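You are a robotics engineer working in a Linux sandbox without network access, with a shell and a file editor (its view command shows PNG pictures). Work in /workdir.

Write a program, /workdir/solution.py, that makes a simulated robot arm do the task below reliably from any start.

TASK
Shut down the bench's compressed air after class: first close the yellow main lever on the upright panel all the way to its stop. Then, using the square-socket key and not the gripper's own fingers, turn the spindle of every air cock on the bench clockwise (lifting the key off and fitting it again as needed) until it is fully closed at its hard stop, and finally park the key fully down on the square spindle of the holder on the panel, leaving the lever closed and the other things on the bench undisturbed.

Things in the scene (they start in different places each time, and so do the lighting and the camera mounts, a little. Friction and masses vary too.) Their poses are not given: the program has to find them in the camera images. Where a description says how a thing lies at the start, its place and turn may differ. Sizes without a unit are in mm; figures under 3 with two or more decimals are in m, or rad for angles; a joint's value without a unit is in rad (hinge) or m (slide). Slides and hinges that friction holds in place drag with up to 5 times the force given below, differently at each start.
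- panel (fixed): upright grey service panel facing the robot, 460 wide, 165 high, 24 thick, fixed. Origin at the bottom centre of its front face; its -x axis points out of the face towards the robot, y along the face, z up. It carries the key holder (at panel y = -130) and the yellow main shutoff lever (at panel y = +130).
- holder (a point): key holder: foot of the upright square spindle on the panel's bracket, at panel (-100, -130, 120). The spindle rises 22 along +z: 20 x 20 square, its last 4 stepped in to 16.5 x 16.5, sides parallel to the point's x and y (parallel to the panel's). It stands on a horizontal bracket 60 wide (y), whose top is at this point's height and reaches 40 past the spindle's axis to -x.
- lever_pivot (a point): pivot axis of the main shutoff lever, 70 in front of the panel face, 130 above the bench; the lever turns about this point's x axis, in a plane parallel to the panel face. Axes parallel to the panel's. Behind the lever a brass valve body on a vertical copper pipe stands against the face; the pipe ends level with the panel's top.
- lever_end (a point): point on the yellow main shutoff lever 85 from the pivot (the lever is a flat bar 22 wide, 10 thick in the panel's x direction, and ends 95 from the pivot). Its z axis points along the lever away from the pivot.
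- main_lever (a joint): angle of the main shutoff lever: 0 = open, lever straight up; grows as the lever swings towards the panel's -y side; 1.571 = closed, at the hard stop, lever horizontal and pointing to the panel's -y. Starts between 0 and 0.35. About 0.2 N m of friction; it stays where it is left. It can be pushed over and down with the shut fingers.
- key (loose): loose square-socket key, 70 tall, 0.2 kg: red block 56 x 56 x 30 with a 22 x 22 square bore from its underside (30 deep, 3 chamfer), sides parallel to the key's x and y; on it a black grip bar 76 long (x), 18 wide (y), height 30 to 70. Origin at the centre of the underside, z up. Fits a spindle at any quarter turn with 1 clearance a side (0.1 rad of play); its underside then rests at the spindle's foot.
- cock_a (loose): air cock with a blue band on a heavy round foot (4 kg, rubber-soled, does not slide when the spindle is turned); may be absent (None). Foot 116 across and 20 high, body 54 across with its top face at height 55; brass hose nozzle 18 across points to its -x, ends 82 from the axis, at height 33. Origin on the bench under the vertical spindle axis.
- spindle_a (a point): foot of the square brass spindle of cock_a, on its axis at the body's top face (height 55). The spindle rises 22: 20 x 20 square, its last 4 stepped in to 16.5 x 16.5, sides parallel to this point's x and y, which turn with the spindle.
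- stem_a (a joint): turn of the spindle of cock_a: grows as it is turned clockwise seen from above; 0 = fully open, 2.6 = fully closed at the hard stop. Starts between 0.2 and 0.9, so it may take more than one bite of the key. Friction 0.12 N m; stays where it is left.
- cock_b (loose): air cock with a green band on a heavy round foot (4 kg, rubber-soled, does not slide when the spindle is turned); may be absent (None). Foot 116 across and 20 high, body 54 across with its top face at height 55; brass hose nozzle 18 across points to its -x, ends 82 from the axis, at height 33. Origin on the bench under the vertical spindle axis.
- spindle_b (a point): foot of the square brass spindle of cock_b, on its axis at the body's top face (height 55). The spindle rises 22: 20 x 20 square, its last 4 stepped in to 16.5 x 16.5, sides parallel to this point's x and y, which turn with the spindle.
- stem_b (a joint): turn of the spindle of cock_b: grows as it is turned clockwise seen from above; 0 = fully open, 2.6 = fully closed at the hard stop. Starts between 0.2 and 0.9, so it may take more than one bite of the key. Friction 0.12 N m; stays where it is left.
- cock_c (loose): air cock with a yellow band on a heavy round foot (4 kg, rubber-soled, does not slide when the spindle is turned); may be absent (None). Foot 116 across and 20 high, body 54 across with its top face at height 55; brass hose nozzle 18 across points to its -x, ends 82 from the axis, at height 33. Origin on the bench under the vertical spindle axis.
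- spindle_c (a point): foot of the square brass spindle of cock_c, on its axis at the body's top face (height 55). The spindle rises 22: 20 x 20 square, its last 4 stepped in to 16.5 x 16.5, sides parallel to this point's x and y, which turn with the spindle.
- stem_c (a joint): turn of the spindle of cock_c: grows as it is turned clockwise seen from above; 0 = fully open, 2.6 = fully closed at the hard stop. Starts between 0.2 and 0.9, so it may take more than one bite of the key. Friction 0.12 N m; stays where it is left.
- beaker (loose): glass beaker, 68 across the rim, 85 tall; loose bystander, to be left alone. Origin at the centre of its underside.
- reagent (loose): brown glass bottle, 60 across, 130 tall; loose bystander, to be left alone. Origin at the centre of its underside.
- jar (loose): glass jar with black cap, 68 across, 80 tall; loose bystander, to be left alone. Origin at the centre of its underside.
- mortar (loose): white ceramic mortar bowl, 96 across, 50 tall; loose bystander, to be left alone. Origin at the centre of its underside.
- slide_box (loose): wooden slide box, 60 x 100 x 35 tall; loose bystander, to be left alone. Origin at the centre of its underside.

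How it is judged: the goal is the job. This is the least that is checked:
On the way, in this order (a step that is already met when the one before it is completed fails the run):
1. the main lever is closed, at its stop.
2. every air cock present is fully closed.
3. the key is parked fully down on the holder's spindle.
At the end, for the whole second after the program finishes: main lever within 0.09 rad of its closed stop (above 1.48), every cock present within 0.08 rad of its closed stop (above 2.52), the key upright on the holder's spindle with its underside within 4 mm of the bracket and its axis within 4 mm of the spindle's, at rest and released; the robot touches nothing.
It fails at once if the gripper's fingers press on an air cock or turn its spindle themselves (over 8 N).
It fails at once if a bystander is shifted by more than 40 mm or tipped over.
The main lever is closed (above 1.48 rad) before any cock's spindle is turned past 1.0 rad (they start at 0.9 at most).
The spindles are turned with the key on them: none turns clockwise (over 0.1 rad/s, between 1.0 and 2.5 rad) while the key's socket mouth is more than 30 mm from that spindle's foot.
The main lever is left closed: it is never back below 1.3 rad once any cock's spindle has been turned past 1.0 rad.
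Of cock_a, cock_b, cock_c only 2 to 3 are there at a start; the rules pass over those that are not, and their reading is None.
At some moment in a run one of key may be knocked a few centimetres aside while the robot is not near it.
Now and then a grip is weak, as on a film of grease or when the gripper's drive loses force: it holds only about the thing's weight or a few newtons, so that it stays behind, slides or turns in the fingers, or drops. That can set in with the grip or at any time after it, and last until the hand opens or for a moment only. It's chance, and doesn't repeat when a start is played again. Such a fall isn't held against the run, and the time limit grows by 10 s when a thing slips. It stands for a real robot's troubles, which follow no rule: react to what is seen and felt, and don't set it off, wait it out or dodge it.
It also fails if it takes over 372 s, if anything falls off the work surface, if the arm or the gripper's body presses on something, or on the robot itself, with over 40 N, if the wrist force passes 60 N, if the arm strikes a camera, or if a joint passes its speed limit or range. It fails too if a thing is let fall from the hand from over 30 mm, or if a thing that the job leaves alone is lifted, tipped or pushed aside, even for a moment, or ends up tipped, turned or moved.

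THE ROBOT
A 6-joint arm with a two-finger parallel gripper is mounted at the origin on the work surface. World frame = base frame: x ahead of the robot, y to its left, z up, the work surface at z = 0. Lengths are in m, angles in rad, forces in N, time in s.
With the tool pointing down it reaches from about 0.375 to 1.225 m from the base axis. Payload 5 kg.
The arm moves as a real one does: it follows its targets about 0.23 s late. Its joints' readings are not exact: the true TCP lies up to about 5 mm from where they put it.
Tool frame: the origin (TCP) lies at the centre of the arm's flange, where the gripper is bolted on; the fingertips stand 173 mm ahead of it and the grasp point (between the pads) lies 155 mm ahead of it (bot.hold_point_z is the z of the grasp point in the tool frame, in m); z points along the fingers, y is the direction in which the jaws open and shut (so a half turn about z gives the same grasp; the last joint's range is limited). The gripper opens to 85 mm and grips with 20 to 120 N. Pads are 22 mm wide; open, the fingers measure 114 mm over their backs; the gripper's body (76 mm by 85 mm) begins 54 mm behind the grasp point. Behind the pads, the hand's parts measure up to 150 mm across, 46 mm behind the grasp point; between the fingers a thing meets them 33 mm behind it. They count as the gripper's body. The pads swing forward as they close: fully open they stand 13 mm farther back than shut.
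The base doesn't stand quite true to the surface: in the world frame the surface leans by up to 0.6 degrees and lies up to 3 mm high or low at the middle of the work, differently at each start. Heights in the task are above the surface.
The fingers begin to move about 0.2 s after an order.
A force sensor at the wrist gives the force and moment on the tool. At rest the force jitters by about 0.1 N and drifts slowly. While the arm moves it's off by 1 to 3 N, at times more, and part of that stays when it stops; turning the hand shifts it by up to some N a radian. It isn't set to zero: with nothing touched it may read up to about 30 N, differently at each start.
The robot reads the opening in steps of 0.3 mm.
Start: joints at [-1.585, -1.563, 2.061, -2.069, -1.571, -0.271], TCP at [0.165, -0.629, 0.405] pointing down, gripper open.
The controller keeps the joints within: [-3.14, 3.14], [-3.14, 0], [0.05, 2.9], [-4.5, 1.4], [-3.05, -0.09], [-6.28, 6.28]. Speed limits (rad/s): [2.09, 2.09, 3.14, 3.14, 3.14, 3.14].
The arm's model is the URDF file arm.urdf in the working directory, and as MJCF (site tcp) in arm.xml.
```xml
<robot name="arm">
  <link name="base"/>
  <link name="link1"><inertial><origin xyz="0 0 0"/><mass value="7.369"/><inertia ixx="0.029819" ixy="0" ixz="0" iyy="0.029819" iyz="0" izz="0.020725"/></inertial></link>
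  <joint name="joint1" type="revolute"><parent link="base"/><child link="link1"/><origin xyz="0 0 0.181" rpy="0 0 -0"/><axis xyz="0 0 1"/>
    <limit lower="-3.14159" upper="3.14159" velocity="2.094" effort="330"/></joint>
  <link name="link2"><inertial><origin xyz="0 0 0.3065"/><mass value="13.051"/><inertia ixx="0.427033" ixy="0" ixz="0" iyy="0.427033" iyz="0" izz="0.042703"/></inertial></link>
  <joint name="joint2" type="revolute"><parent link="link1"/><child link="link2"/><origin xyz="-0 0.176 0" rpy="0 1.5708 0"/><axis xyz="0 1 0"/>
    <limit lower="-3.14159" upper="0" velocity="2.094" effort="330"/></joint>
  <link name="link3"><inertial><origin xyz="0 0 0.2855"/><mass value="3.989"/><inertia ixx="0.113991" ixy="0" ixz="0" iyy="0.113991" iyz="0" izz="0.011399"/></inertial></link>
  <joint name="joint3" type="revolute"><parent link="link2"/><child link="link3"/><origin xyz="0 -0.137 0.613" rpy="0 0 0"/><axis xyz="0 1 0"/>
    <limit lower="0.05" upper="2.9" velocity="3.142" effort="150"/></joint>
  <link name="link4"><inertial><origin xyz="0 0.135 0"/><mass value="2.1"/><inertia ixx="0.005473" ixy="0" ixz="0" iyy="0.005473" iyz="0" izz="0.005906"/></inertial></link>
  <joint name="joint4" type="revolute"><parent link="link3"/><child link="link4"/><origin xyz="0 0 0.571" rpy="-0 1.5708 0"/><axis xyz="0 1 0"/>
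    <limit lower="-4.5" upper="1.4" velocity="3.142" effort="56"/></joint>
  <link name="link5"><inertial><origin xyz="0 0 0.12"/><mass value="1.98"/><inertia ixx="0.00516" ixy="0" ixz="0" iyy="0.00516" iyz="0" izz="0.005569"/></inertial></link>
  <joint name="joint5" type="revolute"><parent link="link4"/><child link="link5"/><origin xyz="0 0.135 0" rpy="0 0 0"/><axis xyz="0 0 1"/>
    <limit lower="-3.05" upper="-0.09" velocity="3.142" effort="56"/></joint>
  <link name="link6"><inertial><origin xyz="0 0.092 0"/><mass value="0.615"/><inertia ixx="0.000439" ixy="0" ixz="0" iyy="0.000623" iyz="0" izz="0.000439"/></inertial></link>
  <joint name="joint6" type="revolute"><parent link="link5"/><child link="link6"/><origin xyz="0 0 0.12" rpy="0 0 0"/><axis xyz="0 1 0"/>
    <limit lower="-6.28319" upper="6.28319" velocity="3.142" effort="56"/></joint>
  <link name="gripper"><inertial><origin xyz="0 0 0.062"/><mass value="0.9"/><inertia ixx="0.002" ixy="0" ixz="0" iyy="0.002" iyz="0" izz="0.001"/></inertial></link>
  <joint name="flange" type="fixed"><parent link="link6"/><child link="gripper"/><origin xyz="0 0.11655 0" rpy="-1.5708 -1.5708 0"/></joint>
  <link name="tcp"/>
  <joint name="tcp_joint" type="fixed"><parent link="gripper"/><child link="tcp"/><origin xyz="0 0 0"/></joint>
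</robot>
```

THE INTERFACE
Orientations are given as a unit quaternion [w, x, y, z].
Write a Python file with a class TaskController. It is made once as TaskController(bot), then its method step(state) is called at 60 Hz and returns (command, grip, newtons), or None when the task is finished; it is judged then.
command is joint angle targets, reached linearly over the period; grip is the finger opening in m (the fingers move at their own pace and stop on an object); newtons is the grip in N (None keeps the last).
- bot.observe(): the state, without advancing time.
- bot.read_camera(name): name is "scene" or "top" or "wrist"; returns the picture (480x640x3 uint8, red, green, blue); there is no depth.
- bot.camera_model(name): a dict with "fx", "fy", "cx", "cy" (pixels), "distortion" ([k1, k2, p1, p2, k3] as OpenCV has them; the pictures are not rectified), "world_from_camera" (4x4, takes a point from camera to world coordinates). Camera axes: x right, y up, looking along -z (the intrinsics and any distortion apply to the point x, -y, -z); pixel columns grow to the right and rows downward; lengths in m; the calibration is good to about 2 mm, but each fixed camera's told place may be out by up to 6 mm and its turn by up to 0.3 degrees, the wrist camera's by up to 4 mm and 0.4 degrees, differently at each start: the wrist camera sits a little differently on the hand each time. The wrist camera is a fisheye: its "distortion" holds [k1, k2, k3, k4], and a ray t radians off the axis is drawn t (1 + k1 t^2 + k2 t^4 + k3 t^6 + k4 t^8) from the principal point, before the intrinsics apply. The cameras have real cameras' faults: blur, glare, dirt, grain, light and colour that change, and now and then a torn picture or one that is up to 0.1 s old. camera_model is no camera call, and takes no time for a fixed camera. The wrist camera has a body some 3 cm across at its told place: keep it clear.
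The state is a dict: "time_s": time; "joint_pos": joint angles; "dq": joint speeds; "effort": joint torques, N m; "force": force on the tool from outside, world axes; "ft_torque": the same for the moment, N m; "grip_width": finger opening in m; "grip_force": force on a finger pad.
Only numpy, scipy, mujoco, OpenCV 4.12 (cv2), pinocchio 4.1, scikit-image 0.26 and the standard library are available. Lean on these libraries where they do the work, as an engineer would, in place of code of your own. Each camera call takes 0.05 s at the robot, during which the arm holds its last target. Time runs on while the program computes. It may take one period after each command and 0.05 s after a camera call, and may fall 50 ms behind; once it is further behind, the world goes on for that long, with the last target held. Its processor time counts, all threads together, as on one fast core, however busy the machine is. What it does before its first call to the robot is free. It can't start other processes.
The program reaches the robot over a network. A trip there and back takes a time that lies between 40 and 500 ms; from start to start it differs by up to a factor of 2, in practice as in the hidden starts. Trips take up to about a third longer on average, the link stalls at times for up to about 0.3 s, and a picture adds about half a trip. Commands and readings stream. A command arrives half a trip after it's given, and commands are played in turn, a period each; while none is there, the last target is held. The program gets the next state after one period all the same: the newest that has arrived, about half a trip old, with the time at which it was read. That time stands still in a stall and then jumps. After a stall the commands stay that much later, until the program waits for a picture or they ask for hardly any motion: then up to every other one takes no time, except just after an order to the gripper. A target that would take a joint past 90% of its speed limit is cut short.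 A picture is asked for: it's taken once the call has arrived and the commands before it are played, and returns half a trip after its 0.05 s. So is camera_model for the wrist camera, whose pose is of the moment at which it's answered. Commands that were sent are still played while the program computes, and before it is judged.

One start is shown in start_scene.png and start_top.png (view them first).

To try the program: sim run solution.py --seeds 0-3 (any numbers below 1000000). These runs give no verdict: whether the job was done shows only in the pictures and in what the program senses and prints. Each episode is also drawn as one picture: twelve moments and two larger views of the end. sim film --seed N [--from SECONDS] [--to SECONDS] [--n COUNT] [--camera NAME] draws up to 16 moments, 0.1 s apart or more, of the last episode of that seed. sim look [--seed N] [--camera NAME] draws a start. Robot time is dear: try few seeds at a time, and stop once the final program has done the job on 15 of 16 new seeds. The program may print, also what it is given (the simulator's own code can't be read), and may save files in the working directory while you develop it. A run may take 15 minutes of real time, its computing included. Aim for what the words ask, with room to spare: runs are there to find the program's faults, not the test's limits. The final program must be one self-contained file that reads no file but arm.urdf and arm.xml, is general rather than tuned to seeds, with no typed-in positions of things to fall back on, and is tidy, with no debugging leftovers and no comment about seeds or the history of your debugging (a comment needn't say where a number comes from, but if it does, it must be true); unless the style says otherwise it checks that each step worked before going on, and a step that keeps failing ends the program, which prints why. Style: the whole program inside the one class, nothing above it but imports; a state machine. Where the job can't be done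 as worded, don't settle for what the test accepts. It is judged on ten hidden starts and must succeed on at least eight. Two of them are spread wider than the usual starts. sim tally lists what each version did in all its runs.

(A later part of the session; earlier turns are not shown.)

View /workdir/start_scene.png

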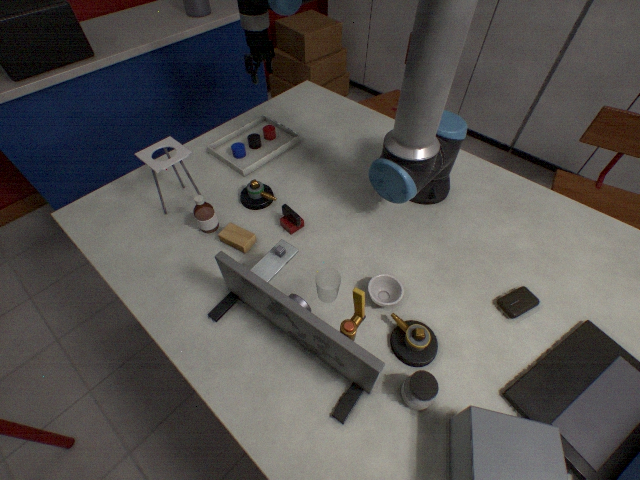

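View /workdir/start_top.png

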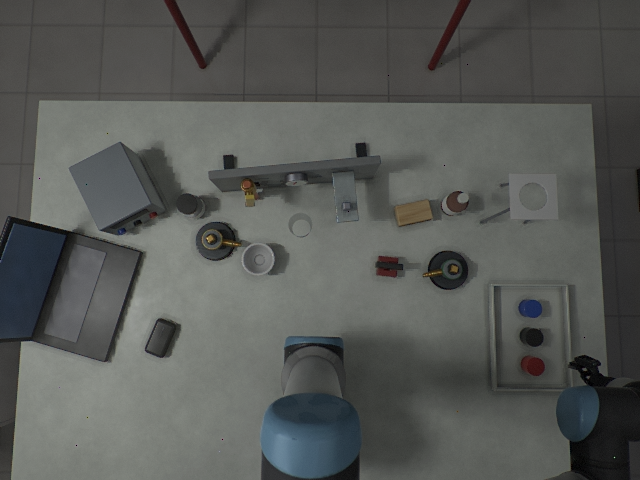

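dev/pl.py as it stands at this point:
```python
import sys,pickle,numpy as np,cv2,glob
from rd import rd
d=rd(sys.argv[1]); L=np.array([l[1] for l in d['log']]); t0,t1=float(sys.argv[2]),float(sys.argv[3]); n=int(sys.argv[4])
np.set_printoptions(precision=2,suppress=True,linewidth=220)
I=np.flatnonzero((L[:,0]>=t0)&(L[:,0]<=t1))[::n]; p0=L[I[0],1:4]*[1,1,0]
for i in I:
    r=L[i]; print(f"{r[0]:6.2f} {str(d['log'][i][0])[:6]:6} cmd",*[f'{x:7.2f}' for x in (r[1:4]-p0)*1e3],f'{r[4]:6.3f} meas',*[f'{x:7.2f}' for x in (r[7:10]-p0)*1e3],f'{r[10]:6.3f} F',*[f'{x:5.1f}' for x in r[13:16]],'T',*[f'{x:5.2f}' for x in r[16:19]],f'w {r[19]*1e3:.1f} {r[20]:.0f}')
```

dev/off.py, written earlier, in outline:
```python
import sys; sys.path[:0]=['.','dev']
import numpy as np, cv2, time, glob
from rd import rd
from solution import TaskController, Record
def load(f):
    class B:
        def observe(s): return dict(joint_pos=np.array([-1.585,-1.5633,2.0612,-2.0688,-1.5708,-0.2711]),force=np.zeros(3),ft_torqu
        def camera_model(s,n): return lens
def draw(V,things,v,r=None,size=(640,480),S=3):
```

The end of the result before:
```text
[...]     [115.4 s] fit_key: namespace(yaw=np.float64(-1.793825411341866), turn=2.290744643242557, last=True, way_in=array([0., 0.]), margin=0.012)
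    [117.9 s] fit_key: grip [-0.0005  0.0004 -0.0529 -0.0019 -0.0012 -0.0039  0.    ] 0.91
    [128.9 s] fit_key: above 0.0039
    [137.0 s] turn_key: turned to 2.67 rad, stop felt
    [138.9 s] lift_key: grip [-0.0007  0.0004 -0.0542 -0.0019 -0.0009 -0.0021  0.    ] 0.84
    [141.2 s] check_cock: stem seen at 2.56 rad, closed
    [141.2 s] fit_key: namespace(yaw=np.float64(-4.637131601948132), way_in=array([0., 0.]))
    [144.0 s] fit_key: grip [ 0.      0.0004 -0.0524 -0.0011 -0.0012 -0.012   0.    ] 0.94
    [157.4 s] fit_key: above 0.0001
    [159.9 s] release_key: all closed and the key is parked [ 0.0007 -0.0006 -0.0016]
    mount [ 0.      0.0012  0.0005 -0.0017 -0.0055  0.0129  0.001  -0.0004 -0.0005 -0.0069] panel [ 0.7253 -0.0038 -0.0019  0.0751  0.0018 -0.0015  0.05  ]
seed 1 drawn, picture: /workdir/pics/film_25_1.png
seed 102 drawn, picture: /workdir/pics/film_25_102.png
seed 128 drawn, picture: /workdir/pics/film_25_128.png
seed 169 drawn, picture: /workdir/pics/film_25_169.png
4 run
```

```bash
cd /workdir; python dev/pl.py data/run_7843134685.pkl 129 137.5 25;echo; python dev/pl.py data/run_7843261446.pkl 82 92.5 20; echo; python dev/pl.py data/run_7843261446.pkl 113 123 30; cat > dev/t8.py <<'E'
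from off import *
ims=[]
for f,ts in (('data/run_7843261446.pkl',(30,53)),('data/run_7843261446.pkl',(97,190)),('data/run_7843134685.pkl',(120,122))):
    V=load(f); g=V.geo; W=V.views[1:]; p=g['panel'].copy(); p[6]=1.571; P=V.thing(V.panel_shape[-1:],p,[0]*7)
    G=[x[0] for x in rd(f)['geo'] if x[0]['holder'] is not None][0]
    c=min(G['cocks'],key=lambda c:np.hypot(*(c[:2]-p[:2]))); print(V.apply(np.linalg.inv(V.pose_matrix(p)),c[:3]),c)
    for v in W:
        if ts[0]<v.t<ts[1] and v.state in('measure_cocks','check_cock') and np.hypot(*(c[:2]-V.hand_pose(v)[:2,3]))<.06:
            ims.append(draw(V,[V.thing(V.cock_shape,c,[0]*7),P],v,70))
sheet('m1.png',ims)
E
python dev/t8.py
```

View /workdir/m1.png

```text
129.00 fit_ke cmd    0.00    0.00   75.40  0.225 meas   -0.13    0.08   76.01  0.225 F  -0.2   0.5  -0.1 T  0.00 -0.00 -0.02 w 15.6 99
129.43 fit_ke cmd    0.00    0.00   74.57  0.225 meas   -0.14    0.09   75.16  0.225 F  -0.1   0.1  -0.2 T  0.01 -0.01 -0.01 w 15.6 99
129.84 fit_ke cmd    0.00    0.00   73.73  0.225 meas   -0.17    0.07   74.31  0.225 F   0.0   0.2  -0.3 T  0.01 -0.01 -0.01 w 15.6 99
130.25 fit_ke cmd    0.00    0.00   72.90  0.225 meas   -0.15    0.08   73.51  0.225 F   0.0   0.3  -0.2 T  0.01 -0.01 -0.01 w 15.6 99
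130.68 fit_ke cmd    0.00    0.00   72.07  0.225 meas   -0.14    0.08   72.67  0.225 F  -0.1   0.2   0.1 T -0.00  0.00 -0.01 w 15.6 99
131.09 fit_ke cmd    0.00    0.00   71.23  0.225 meas   -0.12    0.05   71.85  0.225 F  -0.1   0.2  -0.2 T  0.01 -0.01 -0.01 w 15.6 99
131.49 fit_ke cmd    0.00    0.00   70.40  0.225 meas   -0.13    0.06   71.04  0.225 F  -0.2   0.3  -0.4 T  0.01 -0.01 -0.01 w 15.6 99
131.93 fit_ke cmd    0.00    0.00   69.54  0.225 meas   -0.06    0.01   70.25  0.225 F  -0.5   0.3   1.5 T  0.08  0.09 -0.02 w 15.6 99
132.34 fit_ke cmd   -0.00    0.00   69.31  0.225 meas    0.22   -0.10   69.75  0.225 F  -1.8   1.2   7.8 T  0.41  0.64 -0.02 w 15.6 100
132.75 fit_ke cmd   -0.01    0.00   69.40  0.225 meas    0.32   -0.13   69.70  0.225 F  -1.9   1.3   9.7 T  0.37  0.72 -0.03 w 15.9 100
133.18 fit_ke cmd   -0.01    0.01   69.49  0.225 meas    0.31   -0.13   69.77  0.225 F  -1.7   1.0   8.8 T  0.31  0.65 -0.02 w 15.9 100
133.59 fit_ke cmd   -0.01    0.01   69.55  0.225 meas    0.25   -0.12   69.79  0.225 F  -1.5   0.8   7.9 T  0.25  0.56 -0.02 w 15.9 100
134.00 fit_ke cmd   -0.01    0.01   69.58  0.225 meas    0.25   -0.10   69.84  0.225 F  -1.5   0.7   7.5 T  0.22  0.51 -0.02 w 15.9 100
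134.43 fit_ke cmd   -0.01    0.01   69.59  0.225 meas    0.21   -0.12   69.83  0.225 F  -1.3   0.6   7.2 T  0.19  0.50 -0.02 w 15.9 100
134.84 fit_ke cmd   -0.01    0.01   69.60  0.225 meas    0.22   -0.11   69.84  0.225 F  -1.3   0.6   7.0 T  0.17  0.49 -0.02 w 15.9 100
135.25 fit_ke cmd   -0.01    0.01   69.60  0.225 meas    0.21   -0.11   69.86  0.225 F  -1.3   0.6   7.0 T  0.17  0.49 -0.02 w 15.9 100
135.68 fit_ke cmd   -0.01    0.01   69.60  0.225 meas    0.21   -0.11   69.83  0.225 F  -1.4   0.6   7.0 T  0.17  0.49 -0.02 w 15.9 100
136.09 fit_ke cmd   -0.01    0.01   69.60  0.225 meas    0.21   -0.12   69.84  0.225 F  -1.3   0.7   7.1 T  0.17  0.49 -0.01 w 15.9 100
136.50 fit_ke cmd   -0.01    0.01   69.60  0.225 meas    0.21   -0.10   69.84  0.225 F  -1.2   0.7   7.0 T  0.17  0.49 -0.01 w 15.9 100
136.92 fit_ke cmd   -0.01    0.01   69.60  0.225 meas    0.22   -0.11   69.85  0.225 F  -1.3   0.6   7.1 T  0.17  0.49 -0.01 w 15.9 100
137.34 lift_k cmd   -0.01    0.01   75.45  0.225 meas    0.22   -0.11   69.96  0.225 F  -1.2   0.6   6.4 T  0.14  0.45 -0.02 w 15.6 99

 82.01 fit_ke cmd    0.00    0.00   71.79 -0.194 meas   -0.21    0.03   72.44 -0.194 F  -0.0   0.3  -0.1 T -0.00  0.00  0.00 w 15.9 98
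 82.35 fit_ke cmd    0.00    0.00   71.12 -0.194 meas   -0.23    0.04   71.72 -0.194 F  -0.0   0.3  -0.0 T  0.00  0.00 -0.00 w 15.9 98
 82.68 fit_ke cmd    0.00    0.00   70.45 -0.194 meas   -0.23    0.06   71.05 -0.194 F  -0.2   0.1   0.0 T  0.02  0.07  0.00 w 15.9 98
 83.02 fit_ke cmd    0.00    0.00   69.79 -0.194 meas   -0.26    0.06   70.38 -0.194 F  -0.3   0.2  -0.0 T  0.03  0.13  0.00 w 15.9 98
 83.35 fit_ke cmd    0.00    0.00   69.10 -0.194 meas   -0.29    0.06   69.68 -0.194 F  -0.1   0.3  -0.2 T  0.03  0.16  0.01 w 15.9 98
 83.67 fit_ke cmd    0.00    0.00   67.98 -0.194 meas   -0.27    0.06   69.04 -0.194 F  -0.5   0.3  -0.4 T  0.04  0.19  0.01 w 15.9 98
 84.02 fit_ke cmd    0.00    0.00   66.07 -0.194 meas   -0.29    0.07   67.97 -0.194 F  -0.6   0.2   0.0 T  0.04  0.21  0.01 w 15.9 98
 84.34 fit_ke cmd    0.00    0.00   64.07 -0.194 meas   -0.30    0.06   66.27 -0.194 F  -0.7   0.3  -0.1 T  0.05  0.25  0.01 w 15.9 98
 84.67 fit_ke cmd    0.00    0.00   62.07 -0.194 meas   -0.31    0.07   64.27 -0.194 F  -0.8   0.4   0.1 T  0.05  0.27  0.01 w 15.9 98
 85.01 fit_ke cmd    0.00    0.00   60.21 -0.194 meas   -0.33    0.08   62.27 -0.194 F  -0.8   0.3   0.0 T  0.06  0.30  0.01 w 15.9 98
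 85.34 turn_k cmd    0.00    0.00   59.27 -0.196 meas   -0.31    0.08   60.39 -0.194 F  -1.0   0.4   0.1 T  0.06  0.32  0.01 w 15.9 98
 85.68 turn_k cmd    0.00    0.00   59.27 -0.233 meas   -0.36    0.06   59.14 -0.196 F  -1.0   0.4   0.1 T  0.06  0.35  0.01 w 15.9 98
 86.01 turn_k cmd   -0.00    0.00   59.27 -0.314 meas   -0.48    0.07   58.93 -0.224 F  -2.1   0.1  -0.0 T  0.04  0.66  0.03 w 15.9 98
 86.34 turn_k cmd   -0.03   -0.00   59.27 -0.440 meas   -0.76    0.09   58.76 -0.295 F  -3.8  -0.4   0.6 T -0.06  1.40  0.10 w 15.9 98
 86.68 turn_k cmd   -0.10   -0.00   59.27 -0.610 meas   -0.75    0.16   58.77 -0.411 F  -3.7   0.2  -0.3 T  0.30  1.27  0.31 w 15.9 98
 87.01 turn_k cmd   -0.14    0.01   59.27 -0.809 meas   -0.78    0.26   58.77 -0.566 F  -2.4   1.3  -1.1 T  0.79  0.83  0.33 w 15.9 98
 87.35 turn_k cmd   -0.16    0.03   59.27 -1.009 meas   -0.73    0.38   58.78 -0.764 F  -0.6   2.9  -2.5 T  1.26  0.24  0.35 w 15.9 98
 87.67 turn_k cmd   -0.15    0.08   59.27 -1.209 meas   -0.69    0.48   58.79 -0.959 F   0.5   3.5  -4.3 T  1.64 -0.38  0.38 w 15.9 98
 88.02 turn_k cmd   -0.13    0.13   59.27 -1.409 meas   -0.53    0.55   58.89 -1.164 F   2.7   3.8  -5.4 T  1.85 -0.96  0.41 w 15.9 98
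 88.35 turn_k cmd   -0.07    0.20   59.27 -1.608 meas   -0.40    0.62   58.93 -1.364 F   3.5   3.4  -6.4 T  1.90 -1.48  0.44 w 15.9 98
 88.68 turn_k cmd    0.01    0.26   59.27 -1.753 meas   -0.23    0.62   59.00 -1.562 F   4.5   2.9  -6.6 T  1.81 -1.87  0.47 w 15.9 98
 89.01 turn_k cmd    0.10    0.32   59.27 -1.840 meas   -0.09    0.65   59.03 -1.718 F   4.2   2.7  -6.9 T  1.75 -2.04  0.49 w 15.9 98
 89.35 turn_k cmd    0.18    0.36   59.27 -1.893 meas    0.01    0.70   59.02 -1.821 F   4.0   2.0  -6.3 T  1.58 -2.00  0.50 w 15.9 98
 89.67 turn_k cmd    0.25    0.40   59.27 -1.928 meas    0.08    0.68   59.03 -1.880 F   3.8   1.5  -6.4 T  1.43 -1.97  0.51 w 15.9 98
 90.02 turn_k cmd    0.30    0.42   59.27 -1.961 meas    0.17    0.69   59.07 -1.919 F   3.4   1.3  -6.2 T  1.32 -1.88  0.51 w 15.9 98
 90.35 turn_k cmd    0.32    0.43   59.27 -1.974 meas    0.19    0.73   59.03 -1.953 F   3.0   0.8  -6.1 T  1.24 -1.83  0.52 w 15.9 98
 90.67 turn_k cmd    0.32    0.43   59.27 -1.974 meas    0.22    0.72   59.04 -1.972 F   3.0   0.7  -6.0 T  1.19 -1.80  0.52 w 15.9 98
 91.02 turn_k cmd    0.32    0.43   59.27 -1.974 meas    0.24    0.73   59.05 -1.974 F   3.0   0.7  -6.1 T  1.18 -1.80  0.52 w 15.9 98
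 91.35 turn_k cmd    0.32    0.43   59.27 -1.974 meas    0.24    0.73   59.04 -1.974 F   3.1   0.8  -6.1 T  1.19 -1.81  0.52 w 15.9 98
 91.67 turn_k cmd    0.32    0.43   59.27 -1.875 meas    0.22    0.73   59.04 -1.973 F   3.1   0.8  -6.0 T  1.19 -1.79  0.50 w 15.9 98
 92.01 lift_k cmd    0.32    0.43   65.52 -1.864 meas    0.22    0.61   59.15 -1.901 F  -0.7  -0.5  -0.1 T  0.73 -0.53  0.25 w 15.9 99
 92.35 lift_k cmd    0.31    0.41   73.77 -1.864 meas    0.10    0.49   63.73 -1.867 F  -1.7  -2.6  -0.3 T  0.16 -0.15  0.23 w 15.9 99

113.00 fit_ke cmd    0.00    0.00   69.82  2.907 meas   -0.03   -0.01   70.57  2.907 F   1.4  -0.2   0.4 T -0.11 -0.47 -0.01 w 15.9 99
113.50 fit_ke cmd    0.00    0.00   68.69  2.907 meas    0.01   -0.03   69.58  2.907 F   1.5  -0.2   0.1 T -0.12 -0.51 -0.01 w 15.9 99
114.00 fit_ke cmd    0.00    0.00   66.17  2.907 meas    0.02   -0.01   68.25  2.907 F   1.5  -0.3   0.5 T -0.12 -0.53 -0.01 w 15.9 99
114.50 fit_ke cmd    0.00    0.00   63.17  2.907 meas    0.04   -0.03   65.55  2.907 F   1.6  -0.4   0.6 T -0.13 -0.56 -0.01 w 15.9 99
115.00 fit_ke cmd    0.00    0.00   60.29  2.907 meas    0.06   -0.04   62.60  2.907 F   1.5  -0.3   0.5 T -0.13 -0.59 -0.01 w 15.9 99
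115.50 turn_k cmd    0.00   -0.00   59.27  2.894 meas    0.06   -0.03   59.93  2.907 F   1.9  -0.3   0.7 T -0.14 -0.61 -0.02 w 15.9 99
115.99 turn_k cmd    0.00   -0.00   59.27  2.792 meas    0.04   -0.00   59.26  2.881 F   2.0  -0.0   0.1 T -0.05 -0.62  0.02 w 15.9 99
116.50 turn_k cmd    0.07   -0.02   59.27  2.688 meas    0.41   -0.28   59.47  2.768 F   4.2  -3.4  -0.4 T -1.18 -1.48  0.08 w 15.9 99
116.99 turn_k cmd    0.21   -0.15   59.27  2.634 meas    0.53   -0.41   59.51  2.679 F   3.8  -3.7   0.6 T -1.45 -1.23  0.27 w 15.9 99
117.49 turn_k cmd    0.29   -0.24   59.27  2.584 meas    0.59   -0.48   59.49  2.626 F   2.3  -3.0   1.7 T -1.36 -0.82  0.25 w 15.9 99
117.99 turn_k cmd    0.34   -0.31   59.27  2.534 meas    0.62   -0.55   59.48  2.576 F   1.7  -2.9   2.5 T -1.31 -0.56  0.25 w 15.9 99
118.49 turn_k cmd    0.37   -0.36   59.27  2.484 meas    0.61   -0.59   59.46  2.526 F   1.4  -2.8   3.0 T -1.25 -0.36  0.25 w 15.9 99
119.00 turn_k cmd    0.39   -0.40   59.27  2.434 meas    0.59   -0.64   59.41  2.475 F   1.5  -2.5   2.3 T -1.25 -0.43  0.49 w 15.9 99
119.50 turn_k cmd    0.41   -0.44   59.27  2.384 meas    0.58   -0.67   59.39  2.428 F   1.4  -2.4   1.9 T -1.24 -0.41  0.86 w 15.9 99
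119.99 turn_k cmd    0.42   -0.45   59.27  2.334 meas    0.60   -0.58   59.42  2.391 F   0.9  -1.1   3.1 T -0.75 -0.16  0.84 w 15.9 99
120.50 turn_k cmd    0.42   -0.45   59.27  2.284 meas    0.55   -0.51   59.39  2.341 F   0.1   0.0   3.8 T -0.46  0.01  0.86 w 15.9 99
121.00 turn_k cmd    0.42   -0.45   59.27  2.236 meas    0.49   -0.49   59.34  2.291 F   0.2   0.7   4.0 T -0.33  0.10  0.85 w 15.9 99
121.50 turn_k cmd    0.42   -0.45   59.27  2.236 meas    0.53   -0.46   59.36  2.243 F   0.0   1.1   4.1 T -0.26  0.15  0.85 w 15.9 99
121.99 turn_k cmd    0.42   -0.45   59.27  2.236 meas    0.51   -0.48   59.36  2.237 F  -0.0   1.3   4.2 T -0.25  0.15  0.85 w 15.9 99
122.50 turn_k cmd    0.42   -0.45   59.27  2.335 meas    0.51   -0.49   59.37  2.238 F  -0.2   1.1   4.2 T -0.25  0.15  0.81 w 15.9 99
122.99 lift_k cmd    0.42   -0.44   69.69  2.347 meas    0.36   -0.47   60.39  2.336 F   2.3   0.5  -0.7 T -0.17 -0.68 -0.01 w 15.9 99
[-0.1007  0.0189  0.0024] [ 0.543   0.0776  0.0003  0.5294  0.0014 -0.001   0.7233]
[-0.1007  0.0189  0.0024] [ 0.543   0.0776  0.0003  0.5294  0.0014 -0.001   0.7233]
[-0.089   0.0024  0.0005] [ 0.524  -0.0658  0.0008  0.1722 -0.0002 -0.0009  0.3687]
```

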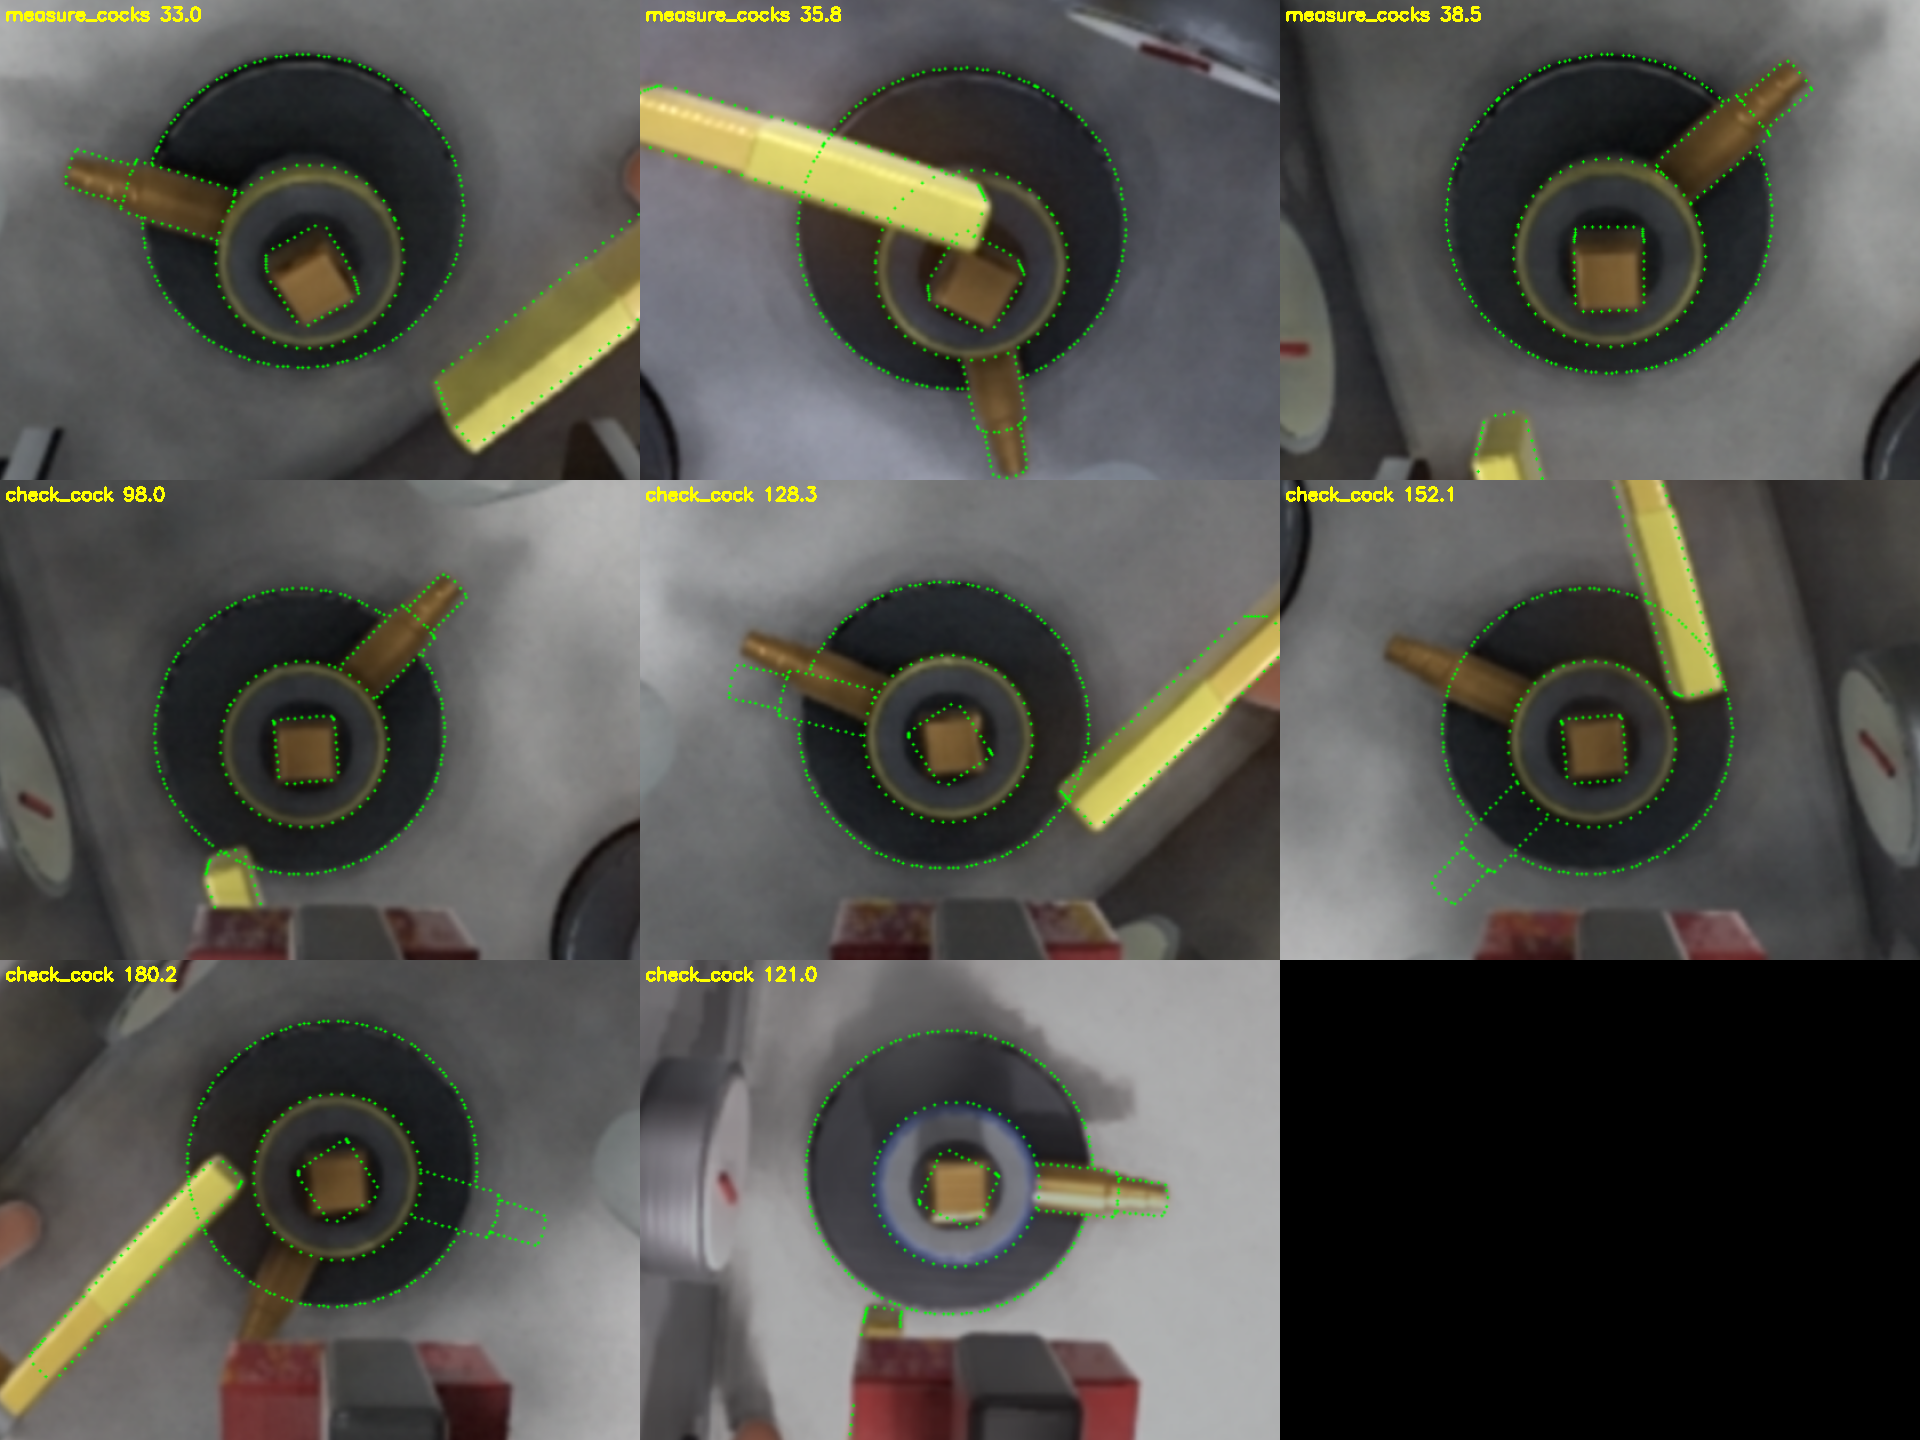

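```bash
cd /workdir; cat > dev/t9.py <<'E'
from off import *
V=load('data/run_7842960967.pkl'); g=V.geo
for c in g['cocks']: print(V.apply(np.linalg.inv(V.pose_matrix(g['panel'])),c[:3]))
def ray(T,f,u,v):
    T=np.array(T); d=T[:3,:3]@[(u-319.5)/f,-(v-239.5)/f,-1]; return T[:3,3],d
a,d=ray([[-0.6843,-0.5907,0.4275,0.8921],[0.7291,-0.5638,0.3879,0.3335],[0.0119,0.5772,0.8165,0.8449]],332.2,163,153)
b,e=ray([[-0.0073,0.9907,-0.1358,0.3717],[-1,-0.0078,-0.0028,-0.0209],[-0.0039,0.1358,0.9907,1.3467]],460.8,533,197)
t=np.linalg.lstsq(np.c_[d,-e],b-a)[0]; print('tripod',a+t[0]*d,b+t[1]*e)
import pickle
r=pickle.load(open('data/stat.pkl','rb')); C=np.array([q[:2] for x in r for q in x[6] if q[2]>.55]); K=np.array([x[5][0][:2] for x in r])
for A in C,K: print(A.min(0),A.max(0),np.hypot(*A.T).min(),np.hypot(*A.T).max())
for f in glob.glob('data/run_7[38]*'):
    d=rd(f); L=np.array([l[1] for l in d['log']]); S=np.array([l[0]=='turn_key' for l in d['log']]); I=np.flatnonzero(np.diff(S.astype(int))).reshape(-1,2)
    for i,j in I:
        r=L[i:j]; turned=r[0,10]-r[:,10]; print(f[-8:],np.interp([.05,.1,.15,.2,.25,.3,.4,.8,1.2,1.6],np.maximum.accumulate(turned),r[:,18]).round(2),r[:,18].max().round(2),np.linalg.norm(r[:,13:16],axis=1).max().round(1))
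E
python dev/t9.py
```

```text
[-0.1056  0.0403  0.0013]
[-0.1812  0.167   0.0017]
[-0.1399 -0.2471  0.0013]
tripod [ 0.6268 -0.5662  0.1566] [ 0.6415 -0.5771  0.165 ]
[ 0.32  -0.429] [0.59 0.42] 0.4054639318114497 0.6720252971428979
[ 0.329 -0.417] [0.617 0.498] 0.41123837369584076 0.7840210456358946
0967.pkl [0.   0.04 0.09 0.41 0.48 0.49 0.49 0.49 0.47 0.45] 0.93 7.9
0961.pkl [0.01 0.05 0.14 0.17 0.17 0.18 0.19 0.21 0.21 0.19] 0.75 8.0
0961.pkl [0.   0.03 0.13 0.33 0.36 0.36 0.38 0.41 0.43 0.44] 1.04 10.5
1446.pkl [0.03 0.1  0.29 0.3  0.31 0.31 0.33 0.38 0.44 0.5 ] 0.52 8.6
1446.pkl [0.03 0.05 0.13 0.27 0.26 0.25 0.25 0.69 0.69 0.69] 0.89 6.1
1446.pkl [0.04 0.38 0.81 0.86 0.88 0.89 0.88 0.82 0.76 0.62] 0.89 5.5
1446.pkl [-0.    0.01  0.02  0.05  0.4   0.85  0.87  0.91  0.78  0.78] 0.92 5.2
0400.pkl [-0.   -0.01  0.05  0.15  0.15  0.15  0.15  0.15  0.15  0.17] 0.18 5.2
0400.pkl [-0.    0.01  0.15  0.15  0.15  0.15  0.87  0.44  0.44  0.44] 0.98 3.3
0400.pkl [0.   0.   0.04 0.17 0.18 0.18 0.18 0.18 0.19 0.21] 0.99 8.1
5561.pkl [0.02 0.18 0.46 0.45 0.49 0.48 0.47 0.48 0.46 0.42] 0.82 7.3
5561.pkl [-0.   -0.02  0.06  0.34  0.34  0.38  0.4   0.38  0.32  0.28] 0.77 7.1
4685.pkl [0.04 0.08 0.18 0.25 0.26 0.28 0.33 0.47 0.64 0.79] 1.7 10.4
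4685.pkl [0.01 0.03 0.07 0.31 0.34 0.33 0.31 0.31 0.36 0.22] 0.37 8.7
```

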